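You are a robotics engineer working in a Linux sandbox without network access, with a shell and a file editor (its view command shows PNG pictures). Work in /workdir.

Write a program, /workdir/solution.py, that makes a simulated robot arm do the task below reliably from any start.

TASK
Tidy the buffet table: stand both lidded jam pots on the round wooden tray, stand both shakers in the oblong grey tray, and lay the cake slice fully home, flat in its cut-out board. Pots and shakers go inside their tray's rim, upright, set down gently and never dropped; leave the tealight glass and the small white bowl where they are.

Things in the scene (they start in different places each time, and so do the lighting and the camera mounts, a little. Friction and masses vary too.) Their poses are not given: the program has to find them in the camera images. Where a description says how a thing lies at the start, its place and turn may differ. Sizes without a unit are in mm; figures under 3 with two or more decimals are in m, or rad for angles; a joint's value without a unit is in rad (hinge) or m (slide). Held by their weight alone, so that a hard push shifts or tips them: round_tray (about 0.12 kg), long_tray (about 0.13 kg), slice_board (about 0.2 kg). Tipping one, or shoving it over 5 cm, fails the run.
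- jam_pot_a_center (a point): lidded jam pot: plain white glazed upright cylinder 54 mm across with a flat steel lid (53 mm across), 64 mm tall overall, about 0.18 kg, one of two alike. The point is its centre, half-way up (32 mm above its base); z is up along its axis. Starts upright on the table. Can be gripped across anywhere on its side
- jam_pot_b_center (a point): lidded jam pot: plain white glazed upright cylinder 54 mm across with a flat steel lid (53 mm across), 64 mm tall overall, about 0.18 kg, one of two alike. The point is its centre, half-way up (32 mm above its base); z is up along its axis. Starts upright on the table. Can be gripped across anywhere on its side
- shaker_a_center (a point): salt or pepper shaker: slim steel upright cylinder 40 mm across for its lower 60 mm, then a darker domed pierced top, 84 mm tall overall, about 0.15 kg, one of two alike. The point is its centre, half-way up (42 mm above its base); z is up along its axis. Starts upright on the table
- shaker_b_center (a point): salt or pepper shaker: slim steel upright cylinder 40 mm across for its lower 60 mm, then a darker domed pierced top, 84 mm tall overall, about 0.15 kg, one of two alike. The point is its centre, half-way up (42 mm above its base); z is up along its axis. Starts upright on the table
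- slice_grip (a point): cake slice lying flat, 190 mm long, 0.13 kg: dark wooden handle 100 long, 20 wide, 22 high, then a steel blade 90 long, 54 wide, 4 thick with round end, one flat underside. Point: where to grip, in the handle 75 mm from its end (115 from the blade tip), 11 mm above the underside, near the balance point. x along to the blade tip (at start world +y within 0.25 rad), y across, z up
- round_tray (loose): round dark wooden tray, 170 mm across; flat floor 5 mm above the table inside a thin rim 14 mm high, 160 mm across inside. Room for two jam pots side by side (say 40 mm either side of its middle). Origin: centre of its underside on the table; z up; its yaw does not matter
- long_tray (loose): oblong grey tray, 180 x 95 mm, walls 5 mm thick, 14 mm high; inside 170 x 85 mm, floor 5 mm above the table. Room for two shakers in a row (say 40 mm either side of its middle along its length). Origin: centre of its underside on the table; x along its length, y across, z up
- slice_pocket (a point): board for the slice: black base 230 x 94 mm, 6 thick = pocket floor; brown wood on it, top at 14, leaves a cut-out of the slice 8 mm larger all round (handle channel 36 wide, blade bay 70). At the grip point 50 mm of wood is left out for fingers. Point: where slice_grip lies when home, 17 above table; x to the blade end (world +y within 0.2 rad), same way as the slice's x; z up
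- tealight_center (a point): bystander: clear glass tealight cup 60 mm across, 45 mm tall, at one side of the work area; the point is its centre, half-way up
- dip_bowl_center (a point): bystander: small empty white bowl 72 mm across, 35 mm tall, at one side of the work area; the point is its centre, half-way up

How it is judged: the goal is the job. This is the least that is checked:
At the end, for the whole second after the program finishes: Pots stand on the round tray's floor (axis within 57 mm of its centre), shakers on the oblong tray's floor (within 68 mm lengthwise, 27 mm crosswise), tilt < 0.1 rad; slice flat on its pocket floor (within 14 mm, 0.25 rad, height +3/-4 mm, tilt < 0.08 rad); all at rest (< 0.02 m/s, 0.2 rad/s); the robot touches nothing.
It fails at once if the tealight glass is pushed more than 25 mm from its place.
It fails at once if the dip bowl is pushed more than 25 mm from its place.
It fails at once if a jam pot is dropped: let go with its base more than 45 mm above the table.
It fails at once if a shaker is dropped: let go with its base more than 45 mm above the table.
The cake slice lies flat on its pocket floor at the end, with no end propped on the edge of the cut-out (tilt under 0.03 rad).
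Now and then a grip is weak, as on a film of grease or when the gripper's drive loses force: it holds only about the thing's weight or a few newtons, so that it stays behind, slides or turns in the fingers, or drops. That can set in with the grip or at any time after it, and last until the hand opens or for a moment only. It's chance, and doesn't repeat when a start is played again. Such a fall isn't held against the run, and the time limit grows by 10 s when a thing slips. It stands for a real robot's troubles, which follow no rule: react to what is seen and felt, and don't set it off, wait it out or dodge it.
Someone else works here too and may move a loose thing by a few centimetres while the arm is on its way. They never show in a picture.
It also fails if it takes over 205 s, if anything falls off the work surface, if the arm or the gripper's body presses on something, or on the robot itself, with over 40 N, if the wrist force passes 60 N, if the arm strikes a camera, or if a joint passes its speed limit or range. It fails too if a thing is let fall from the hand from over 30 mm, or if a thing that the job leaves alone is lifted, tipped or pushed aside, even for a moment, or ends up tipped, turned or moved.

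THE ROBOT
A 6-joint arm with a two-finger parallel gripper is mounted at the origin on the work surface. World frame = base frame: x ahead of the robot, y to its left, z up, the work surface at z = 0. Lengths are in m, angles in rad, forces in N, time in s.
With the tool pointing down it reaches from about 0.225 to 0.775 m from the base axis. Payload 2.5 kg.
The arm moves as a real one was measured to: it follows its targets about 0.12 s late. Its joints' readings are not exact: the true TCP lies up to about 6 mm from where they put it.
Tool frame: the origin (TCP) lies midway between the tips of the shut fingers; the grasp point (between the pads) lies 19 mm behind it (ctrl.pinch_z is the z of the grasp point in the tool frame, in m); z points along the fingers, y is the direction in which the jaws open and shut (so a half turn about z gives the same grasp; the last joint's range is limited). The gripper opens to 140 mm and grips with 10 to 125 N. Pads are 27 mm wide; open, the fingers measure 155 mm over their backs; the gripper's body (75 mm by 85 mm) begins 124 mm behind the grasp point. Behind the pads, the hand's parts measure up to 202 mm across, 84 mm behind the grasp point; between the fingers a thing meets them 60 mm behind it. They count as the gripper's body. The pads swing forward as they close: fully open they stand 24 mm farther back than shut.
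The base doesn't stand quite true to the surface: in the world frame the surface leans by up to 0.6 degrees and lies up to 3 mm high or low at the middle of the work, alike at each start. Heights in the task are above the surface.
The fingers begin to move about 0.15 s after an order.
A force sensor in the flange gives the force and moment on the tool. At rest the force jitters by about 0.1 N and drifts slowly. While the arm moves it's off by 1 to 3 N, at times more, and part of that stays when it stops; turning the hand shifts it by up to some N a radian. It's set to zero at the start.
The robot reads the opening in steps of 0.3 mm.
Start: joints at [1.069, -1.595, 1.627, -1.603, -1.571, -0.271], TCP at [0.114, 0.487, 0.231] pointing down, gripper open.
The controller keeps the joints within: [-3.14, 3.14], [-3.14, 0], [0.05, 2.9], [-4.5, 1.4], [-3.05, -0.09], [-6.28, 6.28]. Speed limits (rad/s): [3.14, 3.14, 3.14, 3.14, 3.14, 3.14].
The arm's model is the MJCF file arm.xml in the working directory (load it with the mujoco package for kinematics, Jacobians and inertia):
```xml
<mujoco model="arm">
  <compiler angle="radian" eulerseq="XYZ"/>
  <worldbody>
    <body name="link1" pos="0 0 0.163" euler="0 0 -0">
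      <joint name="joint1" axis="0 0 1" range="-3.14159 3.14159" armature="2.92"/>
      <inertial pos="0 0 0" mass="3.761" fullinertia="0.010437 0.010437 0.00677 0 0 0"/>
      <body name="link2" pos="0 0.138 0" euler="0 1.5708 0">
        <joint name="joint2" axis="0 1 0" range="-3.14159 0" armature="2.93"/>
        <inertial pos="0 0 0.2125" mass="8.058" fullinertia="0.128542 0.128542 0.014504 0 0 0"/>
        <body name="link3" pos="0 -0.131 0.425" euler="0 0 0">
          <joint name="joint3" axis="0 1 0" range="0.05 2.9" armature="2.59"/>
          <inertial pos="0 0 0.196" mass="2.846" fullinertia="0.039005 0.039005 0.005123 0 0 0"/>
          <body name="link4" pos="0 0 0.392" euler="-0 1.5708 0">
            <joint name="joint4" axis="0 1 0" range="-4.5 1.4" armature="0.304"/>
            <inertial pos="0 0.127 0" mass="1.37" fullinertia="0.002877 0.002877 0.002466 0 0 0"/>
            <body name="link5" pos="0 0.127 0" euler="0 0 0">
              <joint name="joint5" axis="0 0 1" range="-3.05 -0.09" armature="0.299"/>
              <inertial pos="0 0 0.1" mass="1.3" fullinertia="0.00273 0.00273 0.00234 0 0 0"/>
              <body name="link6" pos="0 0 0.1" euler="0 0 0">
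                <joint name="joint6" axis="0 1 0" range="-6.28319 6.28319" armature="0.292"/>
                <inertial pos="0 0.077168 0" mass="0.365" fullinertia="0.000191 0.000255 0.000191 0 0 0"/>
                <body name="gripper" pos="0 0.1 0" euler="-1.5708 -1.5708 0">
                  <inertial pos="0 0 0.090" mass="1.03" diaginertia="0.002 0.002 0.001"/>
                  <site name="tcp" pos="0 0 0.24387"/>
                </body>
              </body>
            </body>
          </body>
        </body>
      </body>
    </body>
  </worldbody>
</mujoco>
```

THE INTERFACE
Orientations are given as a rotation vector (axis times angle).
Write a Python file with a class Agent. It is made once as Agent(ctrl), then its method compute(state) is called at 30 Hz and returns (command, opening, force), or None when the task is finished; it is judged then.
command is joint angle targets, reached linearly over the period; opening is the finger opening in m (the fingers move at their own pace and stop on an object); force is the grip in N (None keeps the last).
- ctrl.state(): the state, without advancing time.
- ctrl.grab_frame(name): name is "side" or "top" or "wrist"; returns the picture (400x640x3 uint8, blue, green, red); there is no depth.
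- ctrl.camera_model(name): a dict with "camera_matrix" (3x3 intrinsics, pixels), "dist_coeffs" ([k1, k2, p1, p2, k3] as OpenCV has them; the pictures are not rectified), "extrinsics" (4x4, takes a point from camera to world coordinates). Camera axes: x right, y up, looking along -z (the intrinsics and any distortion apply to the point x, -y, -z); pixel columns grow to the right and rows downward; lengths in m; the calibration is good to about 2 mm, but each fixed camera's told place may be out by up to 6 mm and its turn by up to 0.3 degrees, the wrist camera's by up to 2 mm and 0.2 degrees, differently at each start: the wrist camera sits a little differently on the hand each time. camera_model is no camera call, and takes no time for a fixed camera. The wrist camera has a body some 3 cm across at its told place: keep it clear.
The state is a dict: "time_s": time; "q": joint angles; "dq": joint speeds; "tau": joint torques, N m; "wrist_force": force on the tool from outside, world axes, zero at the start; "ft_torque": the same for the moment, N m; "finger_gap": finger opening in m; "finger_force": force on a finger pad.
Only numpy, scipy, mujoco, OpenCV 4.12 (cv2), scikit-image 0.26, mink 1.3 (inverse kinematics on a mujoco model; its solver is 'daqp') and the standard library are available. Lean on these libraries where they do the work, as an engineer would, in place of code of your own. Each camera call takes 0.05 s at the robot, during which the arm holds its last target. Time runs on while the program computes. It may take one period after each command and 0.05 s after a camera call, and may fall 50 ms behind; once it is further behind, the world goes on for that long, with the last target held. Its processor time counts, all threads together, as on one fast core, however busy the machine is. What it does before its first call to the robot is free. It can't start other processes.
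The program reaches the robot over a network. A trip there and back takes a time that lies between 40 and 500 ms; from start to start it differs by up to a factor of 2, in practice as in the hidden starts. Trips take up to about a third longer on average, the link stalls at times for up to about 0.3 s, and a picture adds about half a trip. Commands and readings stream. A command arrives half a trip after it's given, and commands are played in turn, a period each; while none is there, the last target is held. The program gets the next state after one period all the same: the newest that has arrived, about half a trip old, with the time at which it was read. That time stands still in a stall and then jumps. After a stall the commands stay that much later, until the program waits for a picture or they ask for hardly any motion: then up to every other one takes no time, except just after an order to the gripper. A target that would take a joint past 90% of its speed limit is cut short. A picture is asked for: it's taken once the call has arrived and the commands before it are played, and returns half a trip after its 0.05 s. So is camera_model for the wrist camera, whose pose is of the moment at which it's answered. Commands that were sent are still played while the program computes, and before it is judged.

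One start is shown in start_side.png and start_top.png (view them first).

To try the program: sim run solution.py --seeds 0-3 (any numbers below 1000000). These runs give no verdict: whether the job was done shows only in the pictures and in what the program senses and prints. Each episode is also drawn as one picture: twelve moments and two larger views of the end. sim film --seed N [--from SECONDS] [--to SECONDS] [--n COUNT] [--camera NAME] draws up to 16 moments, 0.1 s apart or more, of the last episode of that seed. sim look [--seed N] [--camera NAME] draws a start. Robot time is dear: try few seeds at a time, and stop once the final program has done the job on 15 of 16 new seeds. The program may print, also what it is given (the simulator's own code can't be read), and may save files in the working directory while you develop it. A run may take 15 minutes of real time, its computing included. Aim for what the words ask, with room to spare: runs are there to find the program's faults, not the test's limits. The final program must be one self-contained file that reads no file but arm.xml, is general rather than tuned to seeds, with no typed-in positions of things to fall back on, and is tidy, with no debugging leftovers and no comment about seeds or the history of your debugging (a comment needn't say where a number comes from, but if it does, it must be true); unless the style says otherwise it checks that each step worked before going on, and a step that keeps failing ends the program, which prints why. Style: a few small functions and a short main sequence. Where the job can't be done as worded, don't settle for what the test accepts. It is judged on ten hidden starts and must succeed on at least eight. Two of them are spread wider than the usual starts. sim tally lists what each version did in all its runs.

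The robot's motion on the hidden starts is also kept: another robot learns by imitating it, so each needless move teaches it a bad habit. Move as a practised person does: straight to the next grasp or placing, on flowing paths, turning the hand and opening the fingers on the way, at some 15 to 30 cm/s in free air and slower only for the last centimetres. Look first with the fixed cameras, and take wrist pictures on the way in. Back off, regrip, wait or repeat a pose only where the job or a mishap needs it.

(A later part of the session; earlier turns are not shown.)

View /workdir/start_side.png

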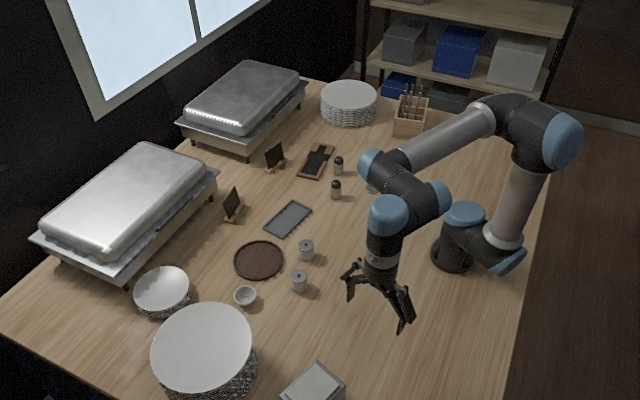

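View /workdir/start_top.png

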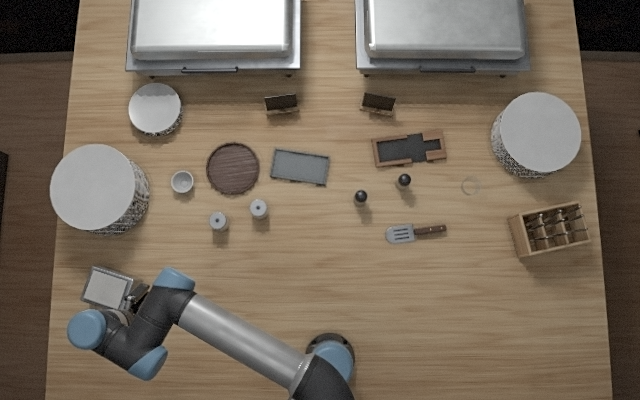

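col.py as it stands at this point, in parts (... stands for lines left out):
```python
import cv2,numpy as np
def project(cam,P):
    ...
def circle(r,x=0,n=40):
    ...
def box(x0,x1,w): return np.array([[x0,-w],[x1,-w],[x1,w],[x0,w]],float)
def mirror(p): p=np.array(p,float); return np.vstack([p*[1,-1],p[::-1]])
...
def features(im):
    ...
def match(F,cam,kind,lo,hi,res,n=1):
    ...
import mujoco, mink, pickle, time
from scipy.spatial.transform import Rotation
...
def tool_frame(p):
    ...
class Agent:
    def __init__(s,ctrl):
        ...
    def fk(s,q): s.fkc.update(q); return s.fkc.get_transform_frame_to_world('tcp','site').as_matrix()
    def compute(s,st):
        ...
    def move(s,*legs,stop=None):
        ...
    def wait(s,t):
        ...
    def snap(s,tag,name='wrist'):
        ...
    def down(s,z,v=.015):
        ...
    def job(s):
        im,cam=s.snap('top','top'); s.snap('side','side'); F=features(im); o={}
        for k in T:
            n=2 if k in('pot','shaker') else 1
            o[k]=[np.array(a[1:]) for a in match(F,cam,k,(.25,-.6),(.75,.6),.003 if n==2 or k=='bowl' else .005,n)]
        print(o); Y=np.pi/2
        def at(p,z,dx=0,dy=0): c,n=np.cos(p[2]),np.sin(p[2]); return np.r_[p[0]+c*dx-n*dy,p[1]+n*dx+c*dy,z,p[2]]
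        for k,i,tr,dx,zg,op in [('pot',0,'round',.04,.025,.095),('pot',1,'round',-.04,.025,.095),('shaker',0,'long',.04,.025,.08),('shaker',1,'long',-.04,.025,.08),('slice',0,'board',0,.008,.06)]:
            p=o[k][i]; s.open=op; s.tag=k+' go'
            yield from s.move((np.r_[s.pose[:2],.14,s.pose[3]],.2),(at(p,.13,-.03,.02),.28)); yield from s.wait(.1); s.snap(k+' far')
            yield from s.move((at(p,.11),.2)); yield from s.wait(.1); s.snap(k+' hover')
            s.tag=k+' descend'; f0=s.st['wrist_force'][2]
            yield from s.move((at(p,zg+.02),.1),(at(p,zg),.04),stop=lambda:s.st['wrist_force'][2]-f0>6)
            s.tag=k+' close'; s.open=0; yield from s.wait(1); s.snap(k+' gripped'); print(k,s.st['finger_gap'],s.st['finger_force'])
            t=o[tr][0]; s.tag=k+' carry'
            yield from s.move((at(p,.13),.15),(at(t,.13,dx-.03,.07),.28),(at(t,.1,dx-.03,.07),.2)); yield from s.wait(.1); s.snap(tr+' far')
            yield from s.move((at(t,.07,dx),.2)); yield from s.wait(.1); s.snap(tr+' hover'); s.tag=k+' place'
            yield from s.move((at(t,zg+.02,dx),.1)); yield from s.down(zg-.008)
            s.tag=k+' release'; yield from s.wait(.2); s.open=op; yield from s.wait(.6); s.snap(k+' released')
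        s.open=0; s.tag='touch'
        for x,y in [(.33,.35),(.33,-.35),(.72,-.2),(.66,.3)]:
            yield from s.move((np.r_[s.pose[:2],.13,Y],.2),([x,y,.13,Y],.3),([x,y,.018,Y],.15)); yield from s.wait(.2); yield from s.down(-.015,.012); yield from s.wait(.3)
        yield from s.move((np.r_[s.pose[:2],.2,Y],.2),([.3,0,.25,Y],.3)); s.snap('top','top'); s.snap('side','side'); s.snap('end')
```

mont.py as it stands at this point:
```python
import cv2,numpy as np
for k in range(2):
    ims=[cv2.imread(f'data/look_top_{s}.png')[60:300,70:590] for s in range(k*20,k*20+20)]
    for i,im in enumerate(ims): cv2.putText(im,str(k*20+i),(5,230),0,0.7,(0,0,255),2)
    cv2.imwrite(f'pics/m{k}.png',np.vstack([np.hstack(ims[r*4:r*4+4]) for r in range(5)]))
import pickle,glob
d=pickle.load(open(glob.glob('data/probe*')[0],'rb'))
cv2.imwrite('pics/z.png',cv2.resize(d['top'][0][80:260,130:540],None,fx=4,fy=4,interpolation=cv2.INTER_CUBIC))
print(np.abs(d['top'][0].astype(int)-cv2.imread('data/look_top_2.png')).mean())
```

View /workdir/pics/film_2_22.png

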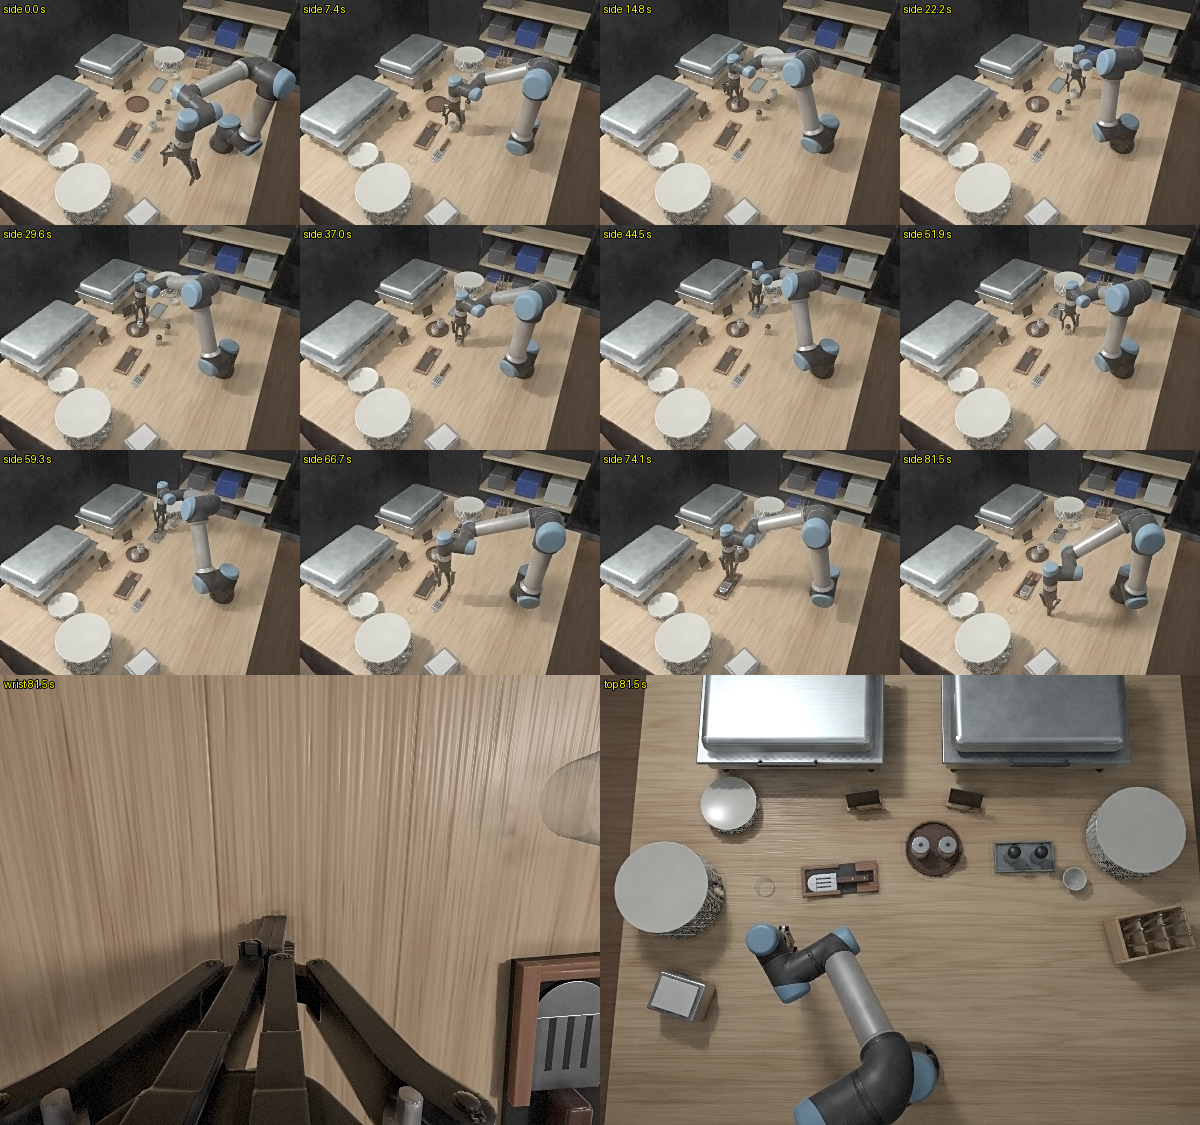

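```bash
cd /workdir; python - <<'E'
s=open('col.py').read()
s=s.replace("s.open=0; s.tag='touch'","s.open=0; s.tag='touch'; pickle.dump((s.log,s.pics),open('data/col_a.pkl','wb'))")
s=s.replace("([x,y,.018,Y],.15)","([x,y,.03,Y],.15),([x,y,.011,Y],.04)").replace("s.down(-.015,.012)","s.down(-.015,.004)")
s=s.replace("[(.33,.35),(.33,-.35),(.72,-.2),(.66,.3)]","[(.3,.35),(.3,-.35),(.68,-.36),(.68,.3)]")
open('col.py','w').write(s)
E
sim run col.py --seeds 14; ls data/col*
```

```text
seed 14: stopped at 74.85 s: the force at the wrist passed 60 N (74.85 s, 0.31 s of it while the program computed)
  peaks (forces smoothed over 0.04 s; joint_speed as a share of its limit): {'wrist_N': 60.27, 'joint_speed': 0.28}
  printed:
    {'round': [array([0.625     , 0.305     , 1.57079633])], 'long': [array([ 0.635     , -0.29      ,  1.37079633])], 'board': [array([ 0.685     , -0.04      ,  1.67079633])], 'slice': [array([ 0.435     , -0.345     ,  0.97079633])], 'bowl': [array([0.535     , 0.513     , 1.57079633])], 'pot': [array([ 0.532     , -0.06      ,  1.57079633]), array([0.373     , 0.3       , 1.57079633])], 'shaker': [array([0.421     , 0.18      , 1.57079633]), array([ 0.358     , -0.231     ,  1.57079633])]}
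    pot 0.052469999999999996 21.123707585502416
    pot place hit True [0.625  0.345  0.0326] 0.029
    pot 0.052469999999999996 20.196415741993405
    pot place hit True [0.6249 0.265  0.0319] 0.0285
    shaker 0.038955 19.676424698244404
    shaker place hit True [ 0.643  -0.2508  0.0307] 0.027
    shaker 0.038955 19.89695032934833
    shaker place hit True [ 0.6271 -0.3293  0.0319] 0.026
    slice 0.018815 20.581035912036896
    slice place hit True [ 0.6849 -0.04    0.0164] 0.013
seed 14 drawn, picture: /workdir/pics/film_3_14.png
1 run
data/col_a.pkl
```

```bash
cd /workdir; sim film --seed 14 --from 71 --to 74.8 --n 8; cat > v.py <<'E'
import pickle,cv2,numpy as np
log,pics=pickle.load(open('data/col_a.pkl','rb'))
W=[p for p in pics[2:]]
for p in W:
    print(p[0],(np.linalg.inv(p[4])@p[2]['extrinsics'])[:3,3].round(4),((p[3][:3,3]-p[4][:3,3])*1000).round(2),((p[4][:3,3]-p[5][:3])*1000).round(2))
for k,idx in enumerate([range(0,12),range(12,24),range(24,30)]):
    ims=[W[i][1].copy() for i in idx]
    for im,i in zip(ims,idx): cv2.putText(im,f'{i} {W[i][0]}',(5,20),0,.7,(0,0,255),2)
    cv2.imwrite(f'pics/m{k}.png',np.vstack([np.hstack(ims[r:r+3]) for r in range(0,len(ims),3)]))
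E
python v.py
```

View /workdir/pics/m0.png

View /workdir/pics/m1.png

View /workdir/pics/m2.png

```text
picture: /workdir/pics/part_0_14.png
pot far [ 0.0756  0.0168 -0.2245] [-0.08  0.08 -0.04] [-0.01  0.01 -0.01]
pot hover [ 0.0756  0.0168 -0.2245] [-0.02 -0.01  0.  ] [-0.01  0.   -0.  ]
pot gripped [ 0.0756  0.0168 -0.2245] [0. 0. 0.] [ 0.23 -0.06  0.22]
round far [ 0.0756  0.0168 -0.2245] [-0.02 -0.01  0.03] [-0.1  -0.03 -0.15]
round hover [ 0.0756  0.0168 -0.2245] [-0.06 -0.03 -0.04] [-0.11 -0.04 -0.2 ]
pot released [ 0.0756  0.0168 -0.2245] [0. 0. 0.] [ 0. -0.  0.]
pot far [ 0.0756  0.0169 -0.2245] [0.24 0.09 0.08] [0.04 0.02 0.03]
pot hover [ 0.0756  0.0168 -0.2245] [-0.05 -0.04 -0.01] [-0.   -0.01 -0.  ]
pot gripped [ 0.0756  0.0168 -0.2245] [0. 0. 0.] [0.29 0.15 0.32]
round far [ 0.0756  0.0168 -0.2245] [-0.02 -0.    0.02] [-0.16 -0.03 -0.23]
round hover [ 0.0756  0.0168 -0.2245] [-0.05 -0.03 -0.03] [-0.18 -0.03 -0.28]
pot released [ 0.0756  0.0168 -0.2245] [-0.  0.  0.] [-0.  0.  0.]
shaker far [ 0.0756  0.0168 -0.2245] [0.14 0.06 0.06] [0.03 0.01 0.02]
shaker hover [ 0.0756  0.0168 -0.2245] [-0.04 -0.03  0.  ] [-0.01 -0.   -0.  ]
shaker gripped [ 0.0756  0.0168 -0.2245] [0. 0. 0.] [0.23 0.02 0.22]
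long far [ 0.0756  0.0168 -0.2245] [-0.04  0.02  0.04] [-0.08  0.07 -0.14]
long hover [ 0.0756  0.0168 -0.2245] [-0.06  0.01 -0.02] [-0.09  0.06 -0.17]
shaker released [ 0.0756  0.0168 -0.2245] [0. 0. 0.] [ 0. -0.  0.]
shaker far [ 0.0756  0.0168 -0.2245] [ 0.18 -0.03  0.05] [ 0.03 -0.01  0.02]
shaker hover [ 0.0756  0.0168 -0.2245] [-0.02 -0.01  0.02] [-0. -0.  0.]
shaker gripped [ 0.0756  0.0168 -0.2245] [-0.  0. -0.] [ 0.07 -0.14  0.13]
long far [ 0.0756  0.0168 -0.2245] [-0.02  0.01  0.01] [-0.09  0.1  -0.19]
long hover [ 0.0756  0.0168 -0.2245] [-0.04  0.01 -0.02] [-0.11  0.09 -0.23]
shaker released [ 0.0756  0.0168 -0.2245] [-0.    0.   -0.01] [ 0. -0.  0.]
slice far [ 0.0756  0.0168 -0.2245] [ 0.1  -0.01  0.04] [ 0.01 -0.01  0.01]
slice hover [ 0.0756  0.0168 -0.2245] [-0.03  0.01 -0.01] [-0.  0.  0.]
slice gripped [ 0.0756  0.0168 -0.2245] [0. 0. 0.] [ 0.13 -0.17  0.21]
board far [ 0.0756  0.0168 -0.2245] [-0.03  0.01  0.03] [-0.1   0.02 -0.16]
board hover [ 0.0756  0.0168 -0.2245] [-0.07 -0.01 -0.03] [-0.12  0.02 -0.18]
slice released [ 0.0756  0.0168 -0.2245] [0. 0. 0.] [ 0. -0. -0.]
```

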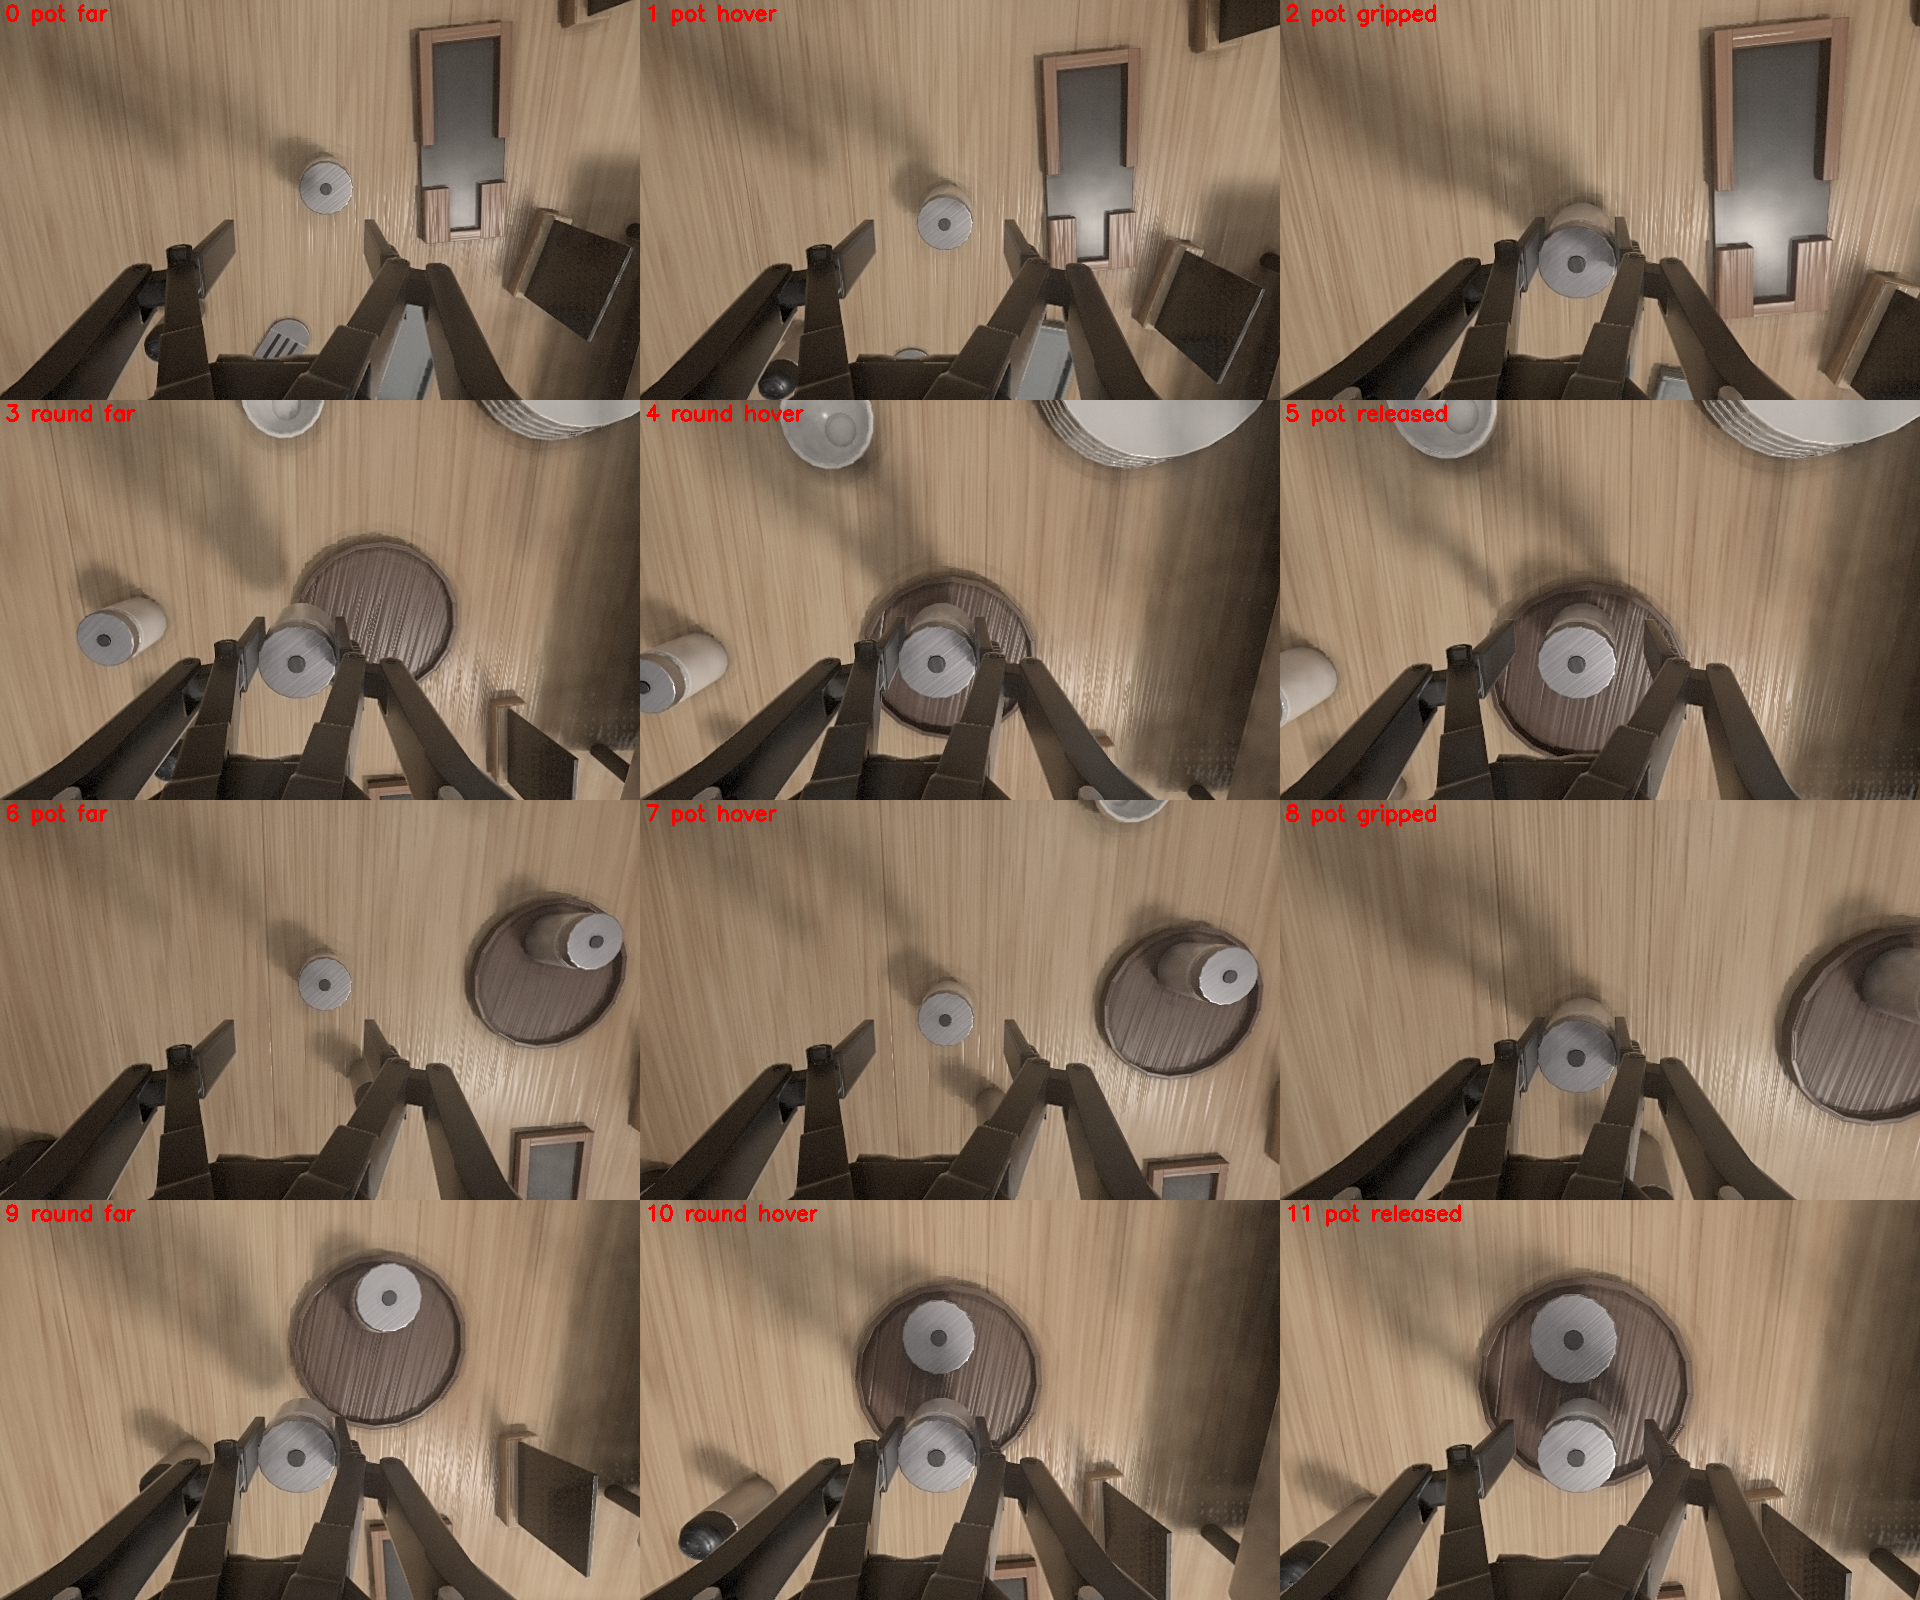

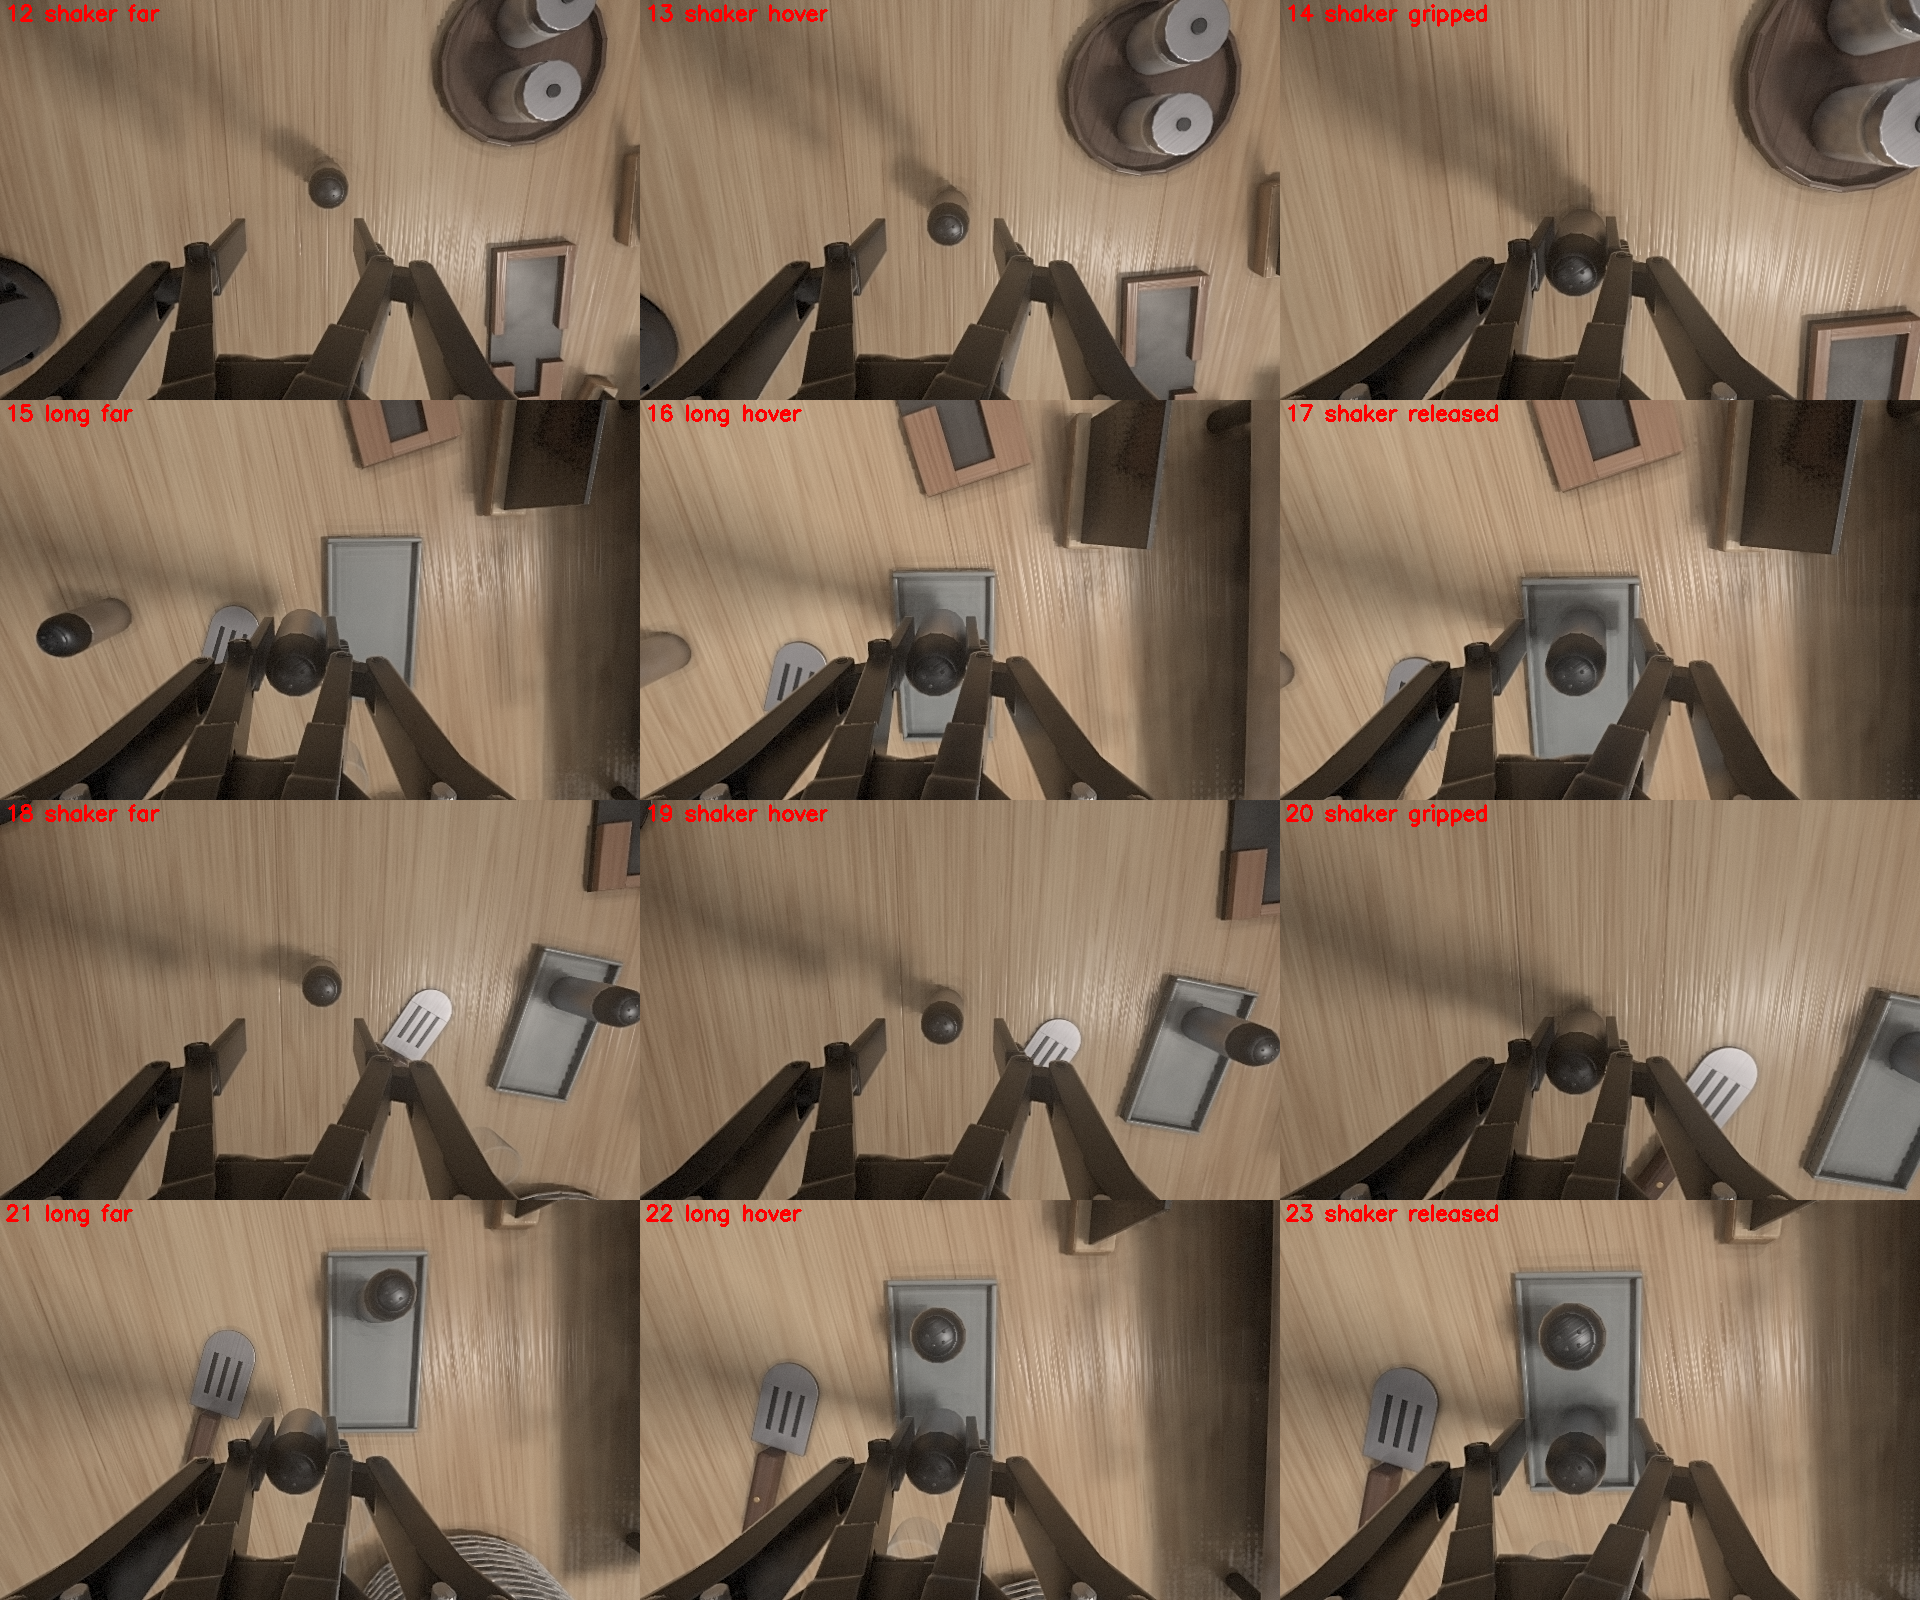

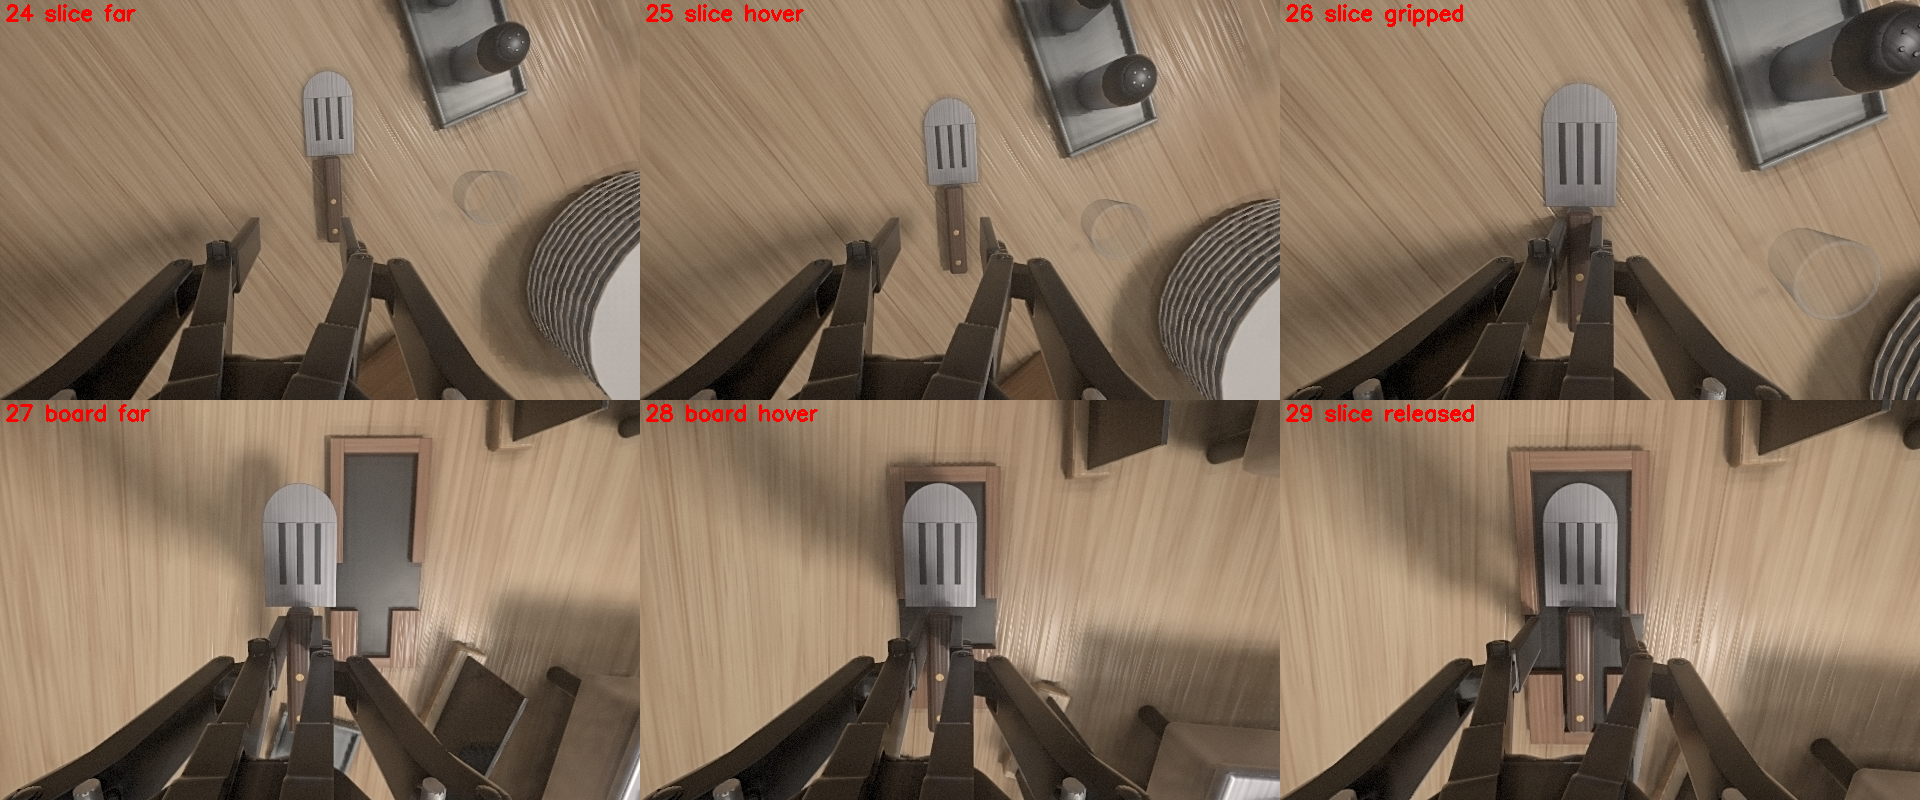

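View /workdir/pics/part_0_14.png

```bash
cd /workdir; cat > pl.py <<'E'
import pickle,numpy as np,sys,cv2
def plot(log,fn,t0=0,t1=1e9):
    L=[l for l in log if t0<=l[1]['time_s']<=t1]
    t=np.array([l[1]['time_s'] for l in L]); W=1800
    ch=[('z',[[l[2][2],l[3][2]] for l in L]),('F',[l[1]['wrist_force'] for l in L]),('M',[l[1]['ft_torque'] for l in L]),('gap',[[l[1]['finger_gap'],l[4]] for l in L]),('ff',[[l[1]['finger_force']] for l in L])]
    out=[]
    for n,v in ch:
        v=np.array(v,float); im=np.full((220,W,3),255,np.uint8); lo,hi=v.min(),v.max()+1e-9
        if n=='F': lo,hi=max(lo,-6),min(hi,12)
        for g in np.linspace(lo,hi,7): y=int(210-(g-lo)/(hi-lo)*200); cv2.line(im,(0,y),(W,y),(225,)*3); cv2.putText(im,'%.3f'%g,(0,y),0,.35,(0,0,0))
        for g in range(int(t[0])+1,int(t[-1])+1): x=int((g-t[0])/(t[-1]-t[0])*W); cv2.line(im,(x,0),(x,220),(235,)*3); cv2.putText(im,str(g),(x,218),0,.3,(0,0,0))
        for c,col in zip(v.T,[(0,0,255),(0,160,0),(255,0,0)]): cv2.polylines(im,[np.c_[(t-t[0])/(t[-1]-t[0])*W,210-(c-lo)/(hi-lo)*200].astype(np.int32)],False,col)
        cv2.putText(im,n,(50,15),0,.6,(0,0,0)); out.append(im)
    cv2.imwrite(fn,np.vstack(out))
if __name__=='__main__':
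    log=pickle.load(open(sys.argv[1],'rb'))[0]; plot(log,'pics/z.png',*map(float,sys.argv[2:]))
E
python pl.py data/col_a.pkl; python - <<'E'
import pickle,numpy as np
log,pics=pickle.load(open('/workdir/data/col_a.pkl','rb'))
for tag in ['pot place','slice place']:
    i=[k for k,l in enumerate(log) if l[0]==tag and log[k+1][0]!=tag][0]
    for l in log[i-8:i+22]: print(l[0],round(l[1]['time_s'],2),l[2][2].round(4),l[3][2].round(4),l[1]['wrist_force'].round(1),l[1]['ft_torque'].round(2),l[1]['finger_gap'])
E
```

View /workdir/pics/z.png

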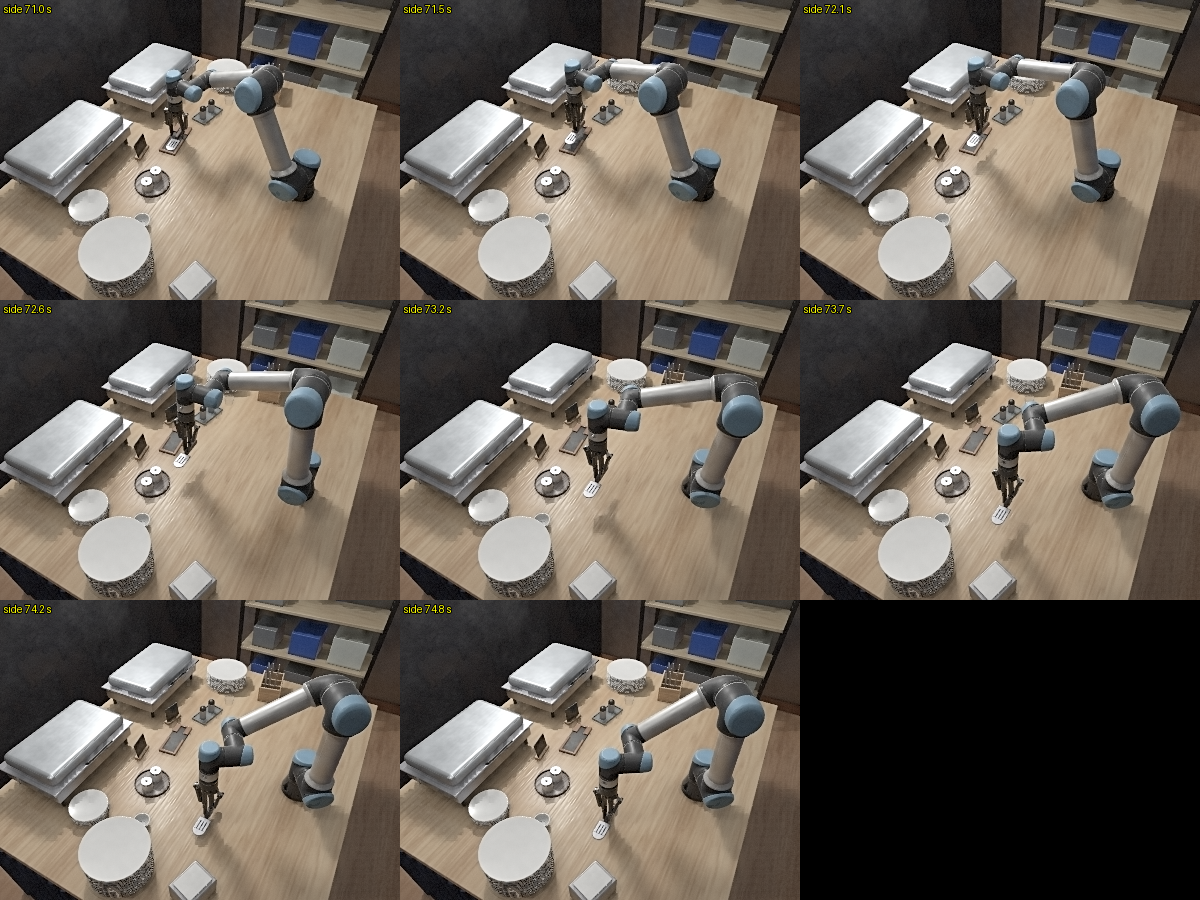

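```text
pot place 14.38 0.033 0.0369 [ 0.6  0.2 -1.7] [ 0.   -0.02 -0.01] 0.052469999999999996
pot place 14.42 0.0325 0.0364 [ 0.6  0.2 -1.6] [ 0.01 -0.    0.01] 0.052469999999999996
pot place 14.44 0.032 0.036 [ 0.3  0.3 -1.6] [ 0.01 -0.01  0.01] 0.052469999999999996
pot place 14.47 0.0315 0.0355 [ 0.1  0.4 -1.4] [ 0.02 -0.01 -0.01] 0.052469999999999996
pot place 14.52 0.031 0.0349 [-0.2  0.  -1.8] [ 0.01 -0.01 -0.01] 0.052469999999999996
pot place 14.55 0.0305 0.0344 [-0.3  0.1 -1.9] [ 0.01 -0.02 -0.01] 0.052469999999999996
pot place 14.57 0.03 0.034 [-0.2 -0.1 -2.1] [ 0.02 -0.    0.  ] 0.052469999999999996
pot place 14.62 0.0295 0.0334 [ 0.2  0.2 -1.7] [ 0.01 -0.    0.01] 0.052469999999999996
pot place 14.65 0.029 0.0329 [ 0.1 -0.3 -1.1] [ 0.01 -0.01 -0.01] 0.052469999999999996
pot release 14.68 0.0326 0.0326 [-1.1 -0.5  7.1] [-0.25  0.41 -0.02] 0.052469999999999996
pot release 14.71 0.0326 0.0326 [-2.2 -1.2 10.2] [-0.34  0.69 -0.02] 0.052469999999999996
pot release 14.75 0.0326 0.0325 [-4.  -1.9 16.7] [-0.64  1.48 -0.03] 0.052469999999999996
pot release 14.78 0.0326 0.0324 [-4.5 -1.8 19.5] [-0.74  1.76 -0.05] 0.052469999999999996
pot release 14.82 0.0326 0.0323 [-5.3 -2.2 25.1] [-0.9   2.25 -0.05] 0.052469999999999996
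pot release 14.84 0.0326 0.0323 [-6.  -2.2 27.7] [-1.    2.5  -0.05] 0.052469999999999996
pot release 14.88 0.0326 0.0325 [-0.9 -0.6 11.4] [-0.24  0.56 -0.  ] 0.052469999999999996
pot release 14.92 0.0326 0.0327 [1.1 0.5 3.7] [ 0.1  -0.32  0.  ] 0.052469999999999996
pot release 14.95 0.0326 0.0327 [0.5 0.4 2.1] [ 0.08 -0.22 -0.  ] 0.052469999999999996
pot release 14.97 0.0326 0.0327 [0.4 0.2 1.2] [ 0.07 -0.17  0.  ] 0.052469999999999996
pot release 15.02 0.0326 0.0327 [ 0.3 -0.   0.9] [ 0.08 -0.2   0.01] 0.052469999999999996
pot release 15.03 0.0326 0.0327 [0.4 0.1 0.5] [ 0.08 -0.2  -0.  ] 0.052469999999999996
pot release 15.07 0.0326 0.0328 [0.6 0.  0.4] [ 0.09 -0.2   0.01] 0.052469999999999996
pot release 15.12 0.0326 0.0328 [0.9 0.2 1. ] [ 0.09 -0.22  0.  ] 0.052469999999999996
pot release 15.15 0.0326 0.0328 [ 0.8 -0.   0.7] [ 0.09 -0.21  0.01] 0.052469999999999996
pot release 15.18 0.0326 0.0327 [ 0.2  0.  -0.2] [ 0.03 -0.03 -0.01] 0.056444999999999995
pot release 15.21 0.0326 0.0327 [-0.2 -0.3  0. ] [ 0. -0. -0.] 0.062275
pot release 15.25 0.0326 0.0326 [ 0.  -0.3  0. ] [-0.    0.    0.01] 0.07261
pot release 15.28 0.0326 0.0326 [ 0.1 -0.3  0.1] [-0.01  0.01  0.  ] 0.07897
pot release 15.3 0.0326 0.0326 [ 0.  -0.1  0.2] [-0.02 -0.    0.01] 0.085065
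pot release 15.35 0.0326 0.0326 [-0.2 -0.4  0.1] [-0.   -0.01  0.  ] 0.09434
slice place 69.3 0.017 0.021 [-0.3 -0.4 -1.4] [-0.03 -0.01  0.01] 0.018815
slice place 69.34 0.0165 0.0204 [-0.1 -0.  -1.5] [-0.03 -0.01  0.01] 0.018815
slice place 69.36 0.016 0.0201 [ 0.3 -0.  -1.6] [-0.04 -0.01  0.01] 0.018815
slice place 69.4 0.0155 0.0195 [ 0.5 -0.2 -1.1] [-0.04 -0.    0.01] 0.018815
slice place 69.42 0.015 0.0191 [ 1.  -0.1 -1.1] [-0.04 -0.01  0.01] 0.018815
slice place 69.47 0.0145 0.0185 [ 0.3 -0.1 -1.1] [-0.02 -0.01  0.  ] 0.018815
slice place 69.5 0.014 0.018 [ 0.3 -0.1 -1.4] [-0.04 -0.    0.01] 0.018815
slice place 69.54 0.0135 0.0174 [ 0.1 -0.3 -0.8] [-0.04 -0.    0.  ] 0.018815
slice place 69.58 0.013 0.0169 [ 0.1  0.4 -0.9] [-0.03 -0.01 -0.  ] 0.018815
slice release 69.61 0.0164 0.0164 [-3.5  0.9 11.2] [0.3  1.19 0.01] 0.018815
slice release 69.64 0.0164 0.0163 [-3.4  0.4 10.6] [0.22 1.04 0.03] 0.018815
slice release 69.67 0.0164 0.0162 [-3.8  0.9 14.5] [0.26 1.18 0.04] 0.018815
slice release 69.7 0.0164 0.0162 [-4.7  1.  18.2] [0.35 1.56 0.04] 0.018815
slice release 69.74 0.0164 0.0161 [-6.1  1.6 24.4] [0.48 2.14 0.05] 0.018815
slice release 69.78 0.0164 0.0161 [-6.3  1.3 25.8] [0.49 2.26 0.07] 0.018815
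slice release 69.8 0.0164 0.0162 [-2.8  0.7 14.5] [0.18 0.95 0.08] 0.018815
slice release 69.84 0.0164 0.0164 [ 1.2 -0.4  3. ] [-0.08 -0.41  0.01] 0.018815
slice release 69.87 0.0164 0.0164 [ 1.  -0.4  1.9] [-0.04 -0.32 -0.01] 0.018815
slice release 69.9 0.0164 0.0165 [0.5 0.1 1.3] [-0.03 -0.24 -0.01] 0.018815
slice release 69.94 0.0164 0.0165 [ 0.3 -0.4  0.7] [-0.03 -0.2  -0.01] 0.018815
slice release 69.97 0.0164 0.0165 [ 0.7 -0.1  0.3] [-0.02 -0.2  -0.  ] 0.018815
slice release 70.0 0.0164 0.0165 [ 0.6 -0.2  0.7] [-0.02 -0.2  -0.01] 0.018815
slice release 70.03 0.0164 0.0165 [ 0.4 -0.1  0.5] [-0.03 -0.21 -0.02] 0.018815
slice release 70.08 0.0164 0.0165 [ 0.4 -0.3  0.5] [-0.03 -0.21 -0.01] 0.018815
slice release 70.11 0.0164 0.0165 [ 0.2 -0.3 -0.1] [-0.04 -0.03 -0.  ] 0.022789999999999998
slice release 70.14 0.0164 0.0164 [0.1 0.2 0.1] [-0.  0. -0.] 0.03074
slice release 70.17 0.0164 0.0164 [0.2 0.2 0.1] [-0.01  0.01 -0.  ] 0.03922
slice release 70.2 0.0164 0.0164 [ 0.   0.1 -0. ] [ 0.01 -0.01 -0.01] 0.045315
slice release 70.24 0.0164 0.0164 [ 0.2  0.1 -0.1] [-0.   -0.01  0.  ] 0.055915
slice release 70.26 0.0164 0.0164 [0.2 0.1 0.1] [-0.   -0.    0.01] 0.058565
```

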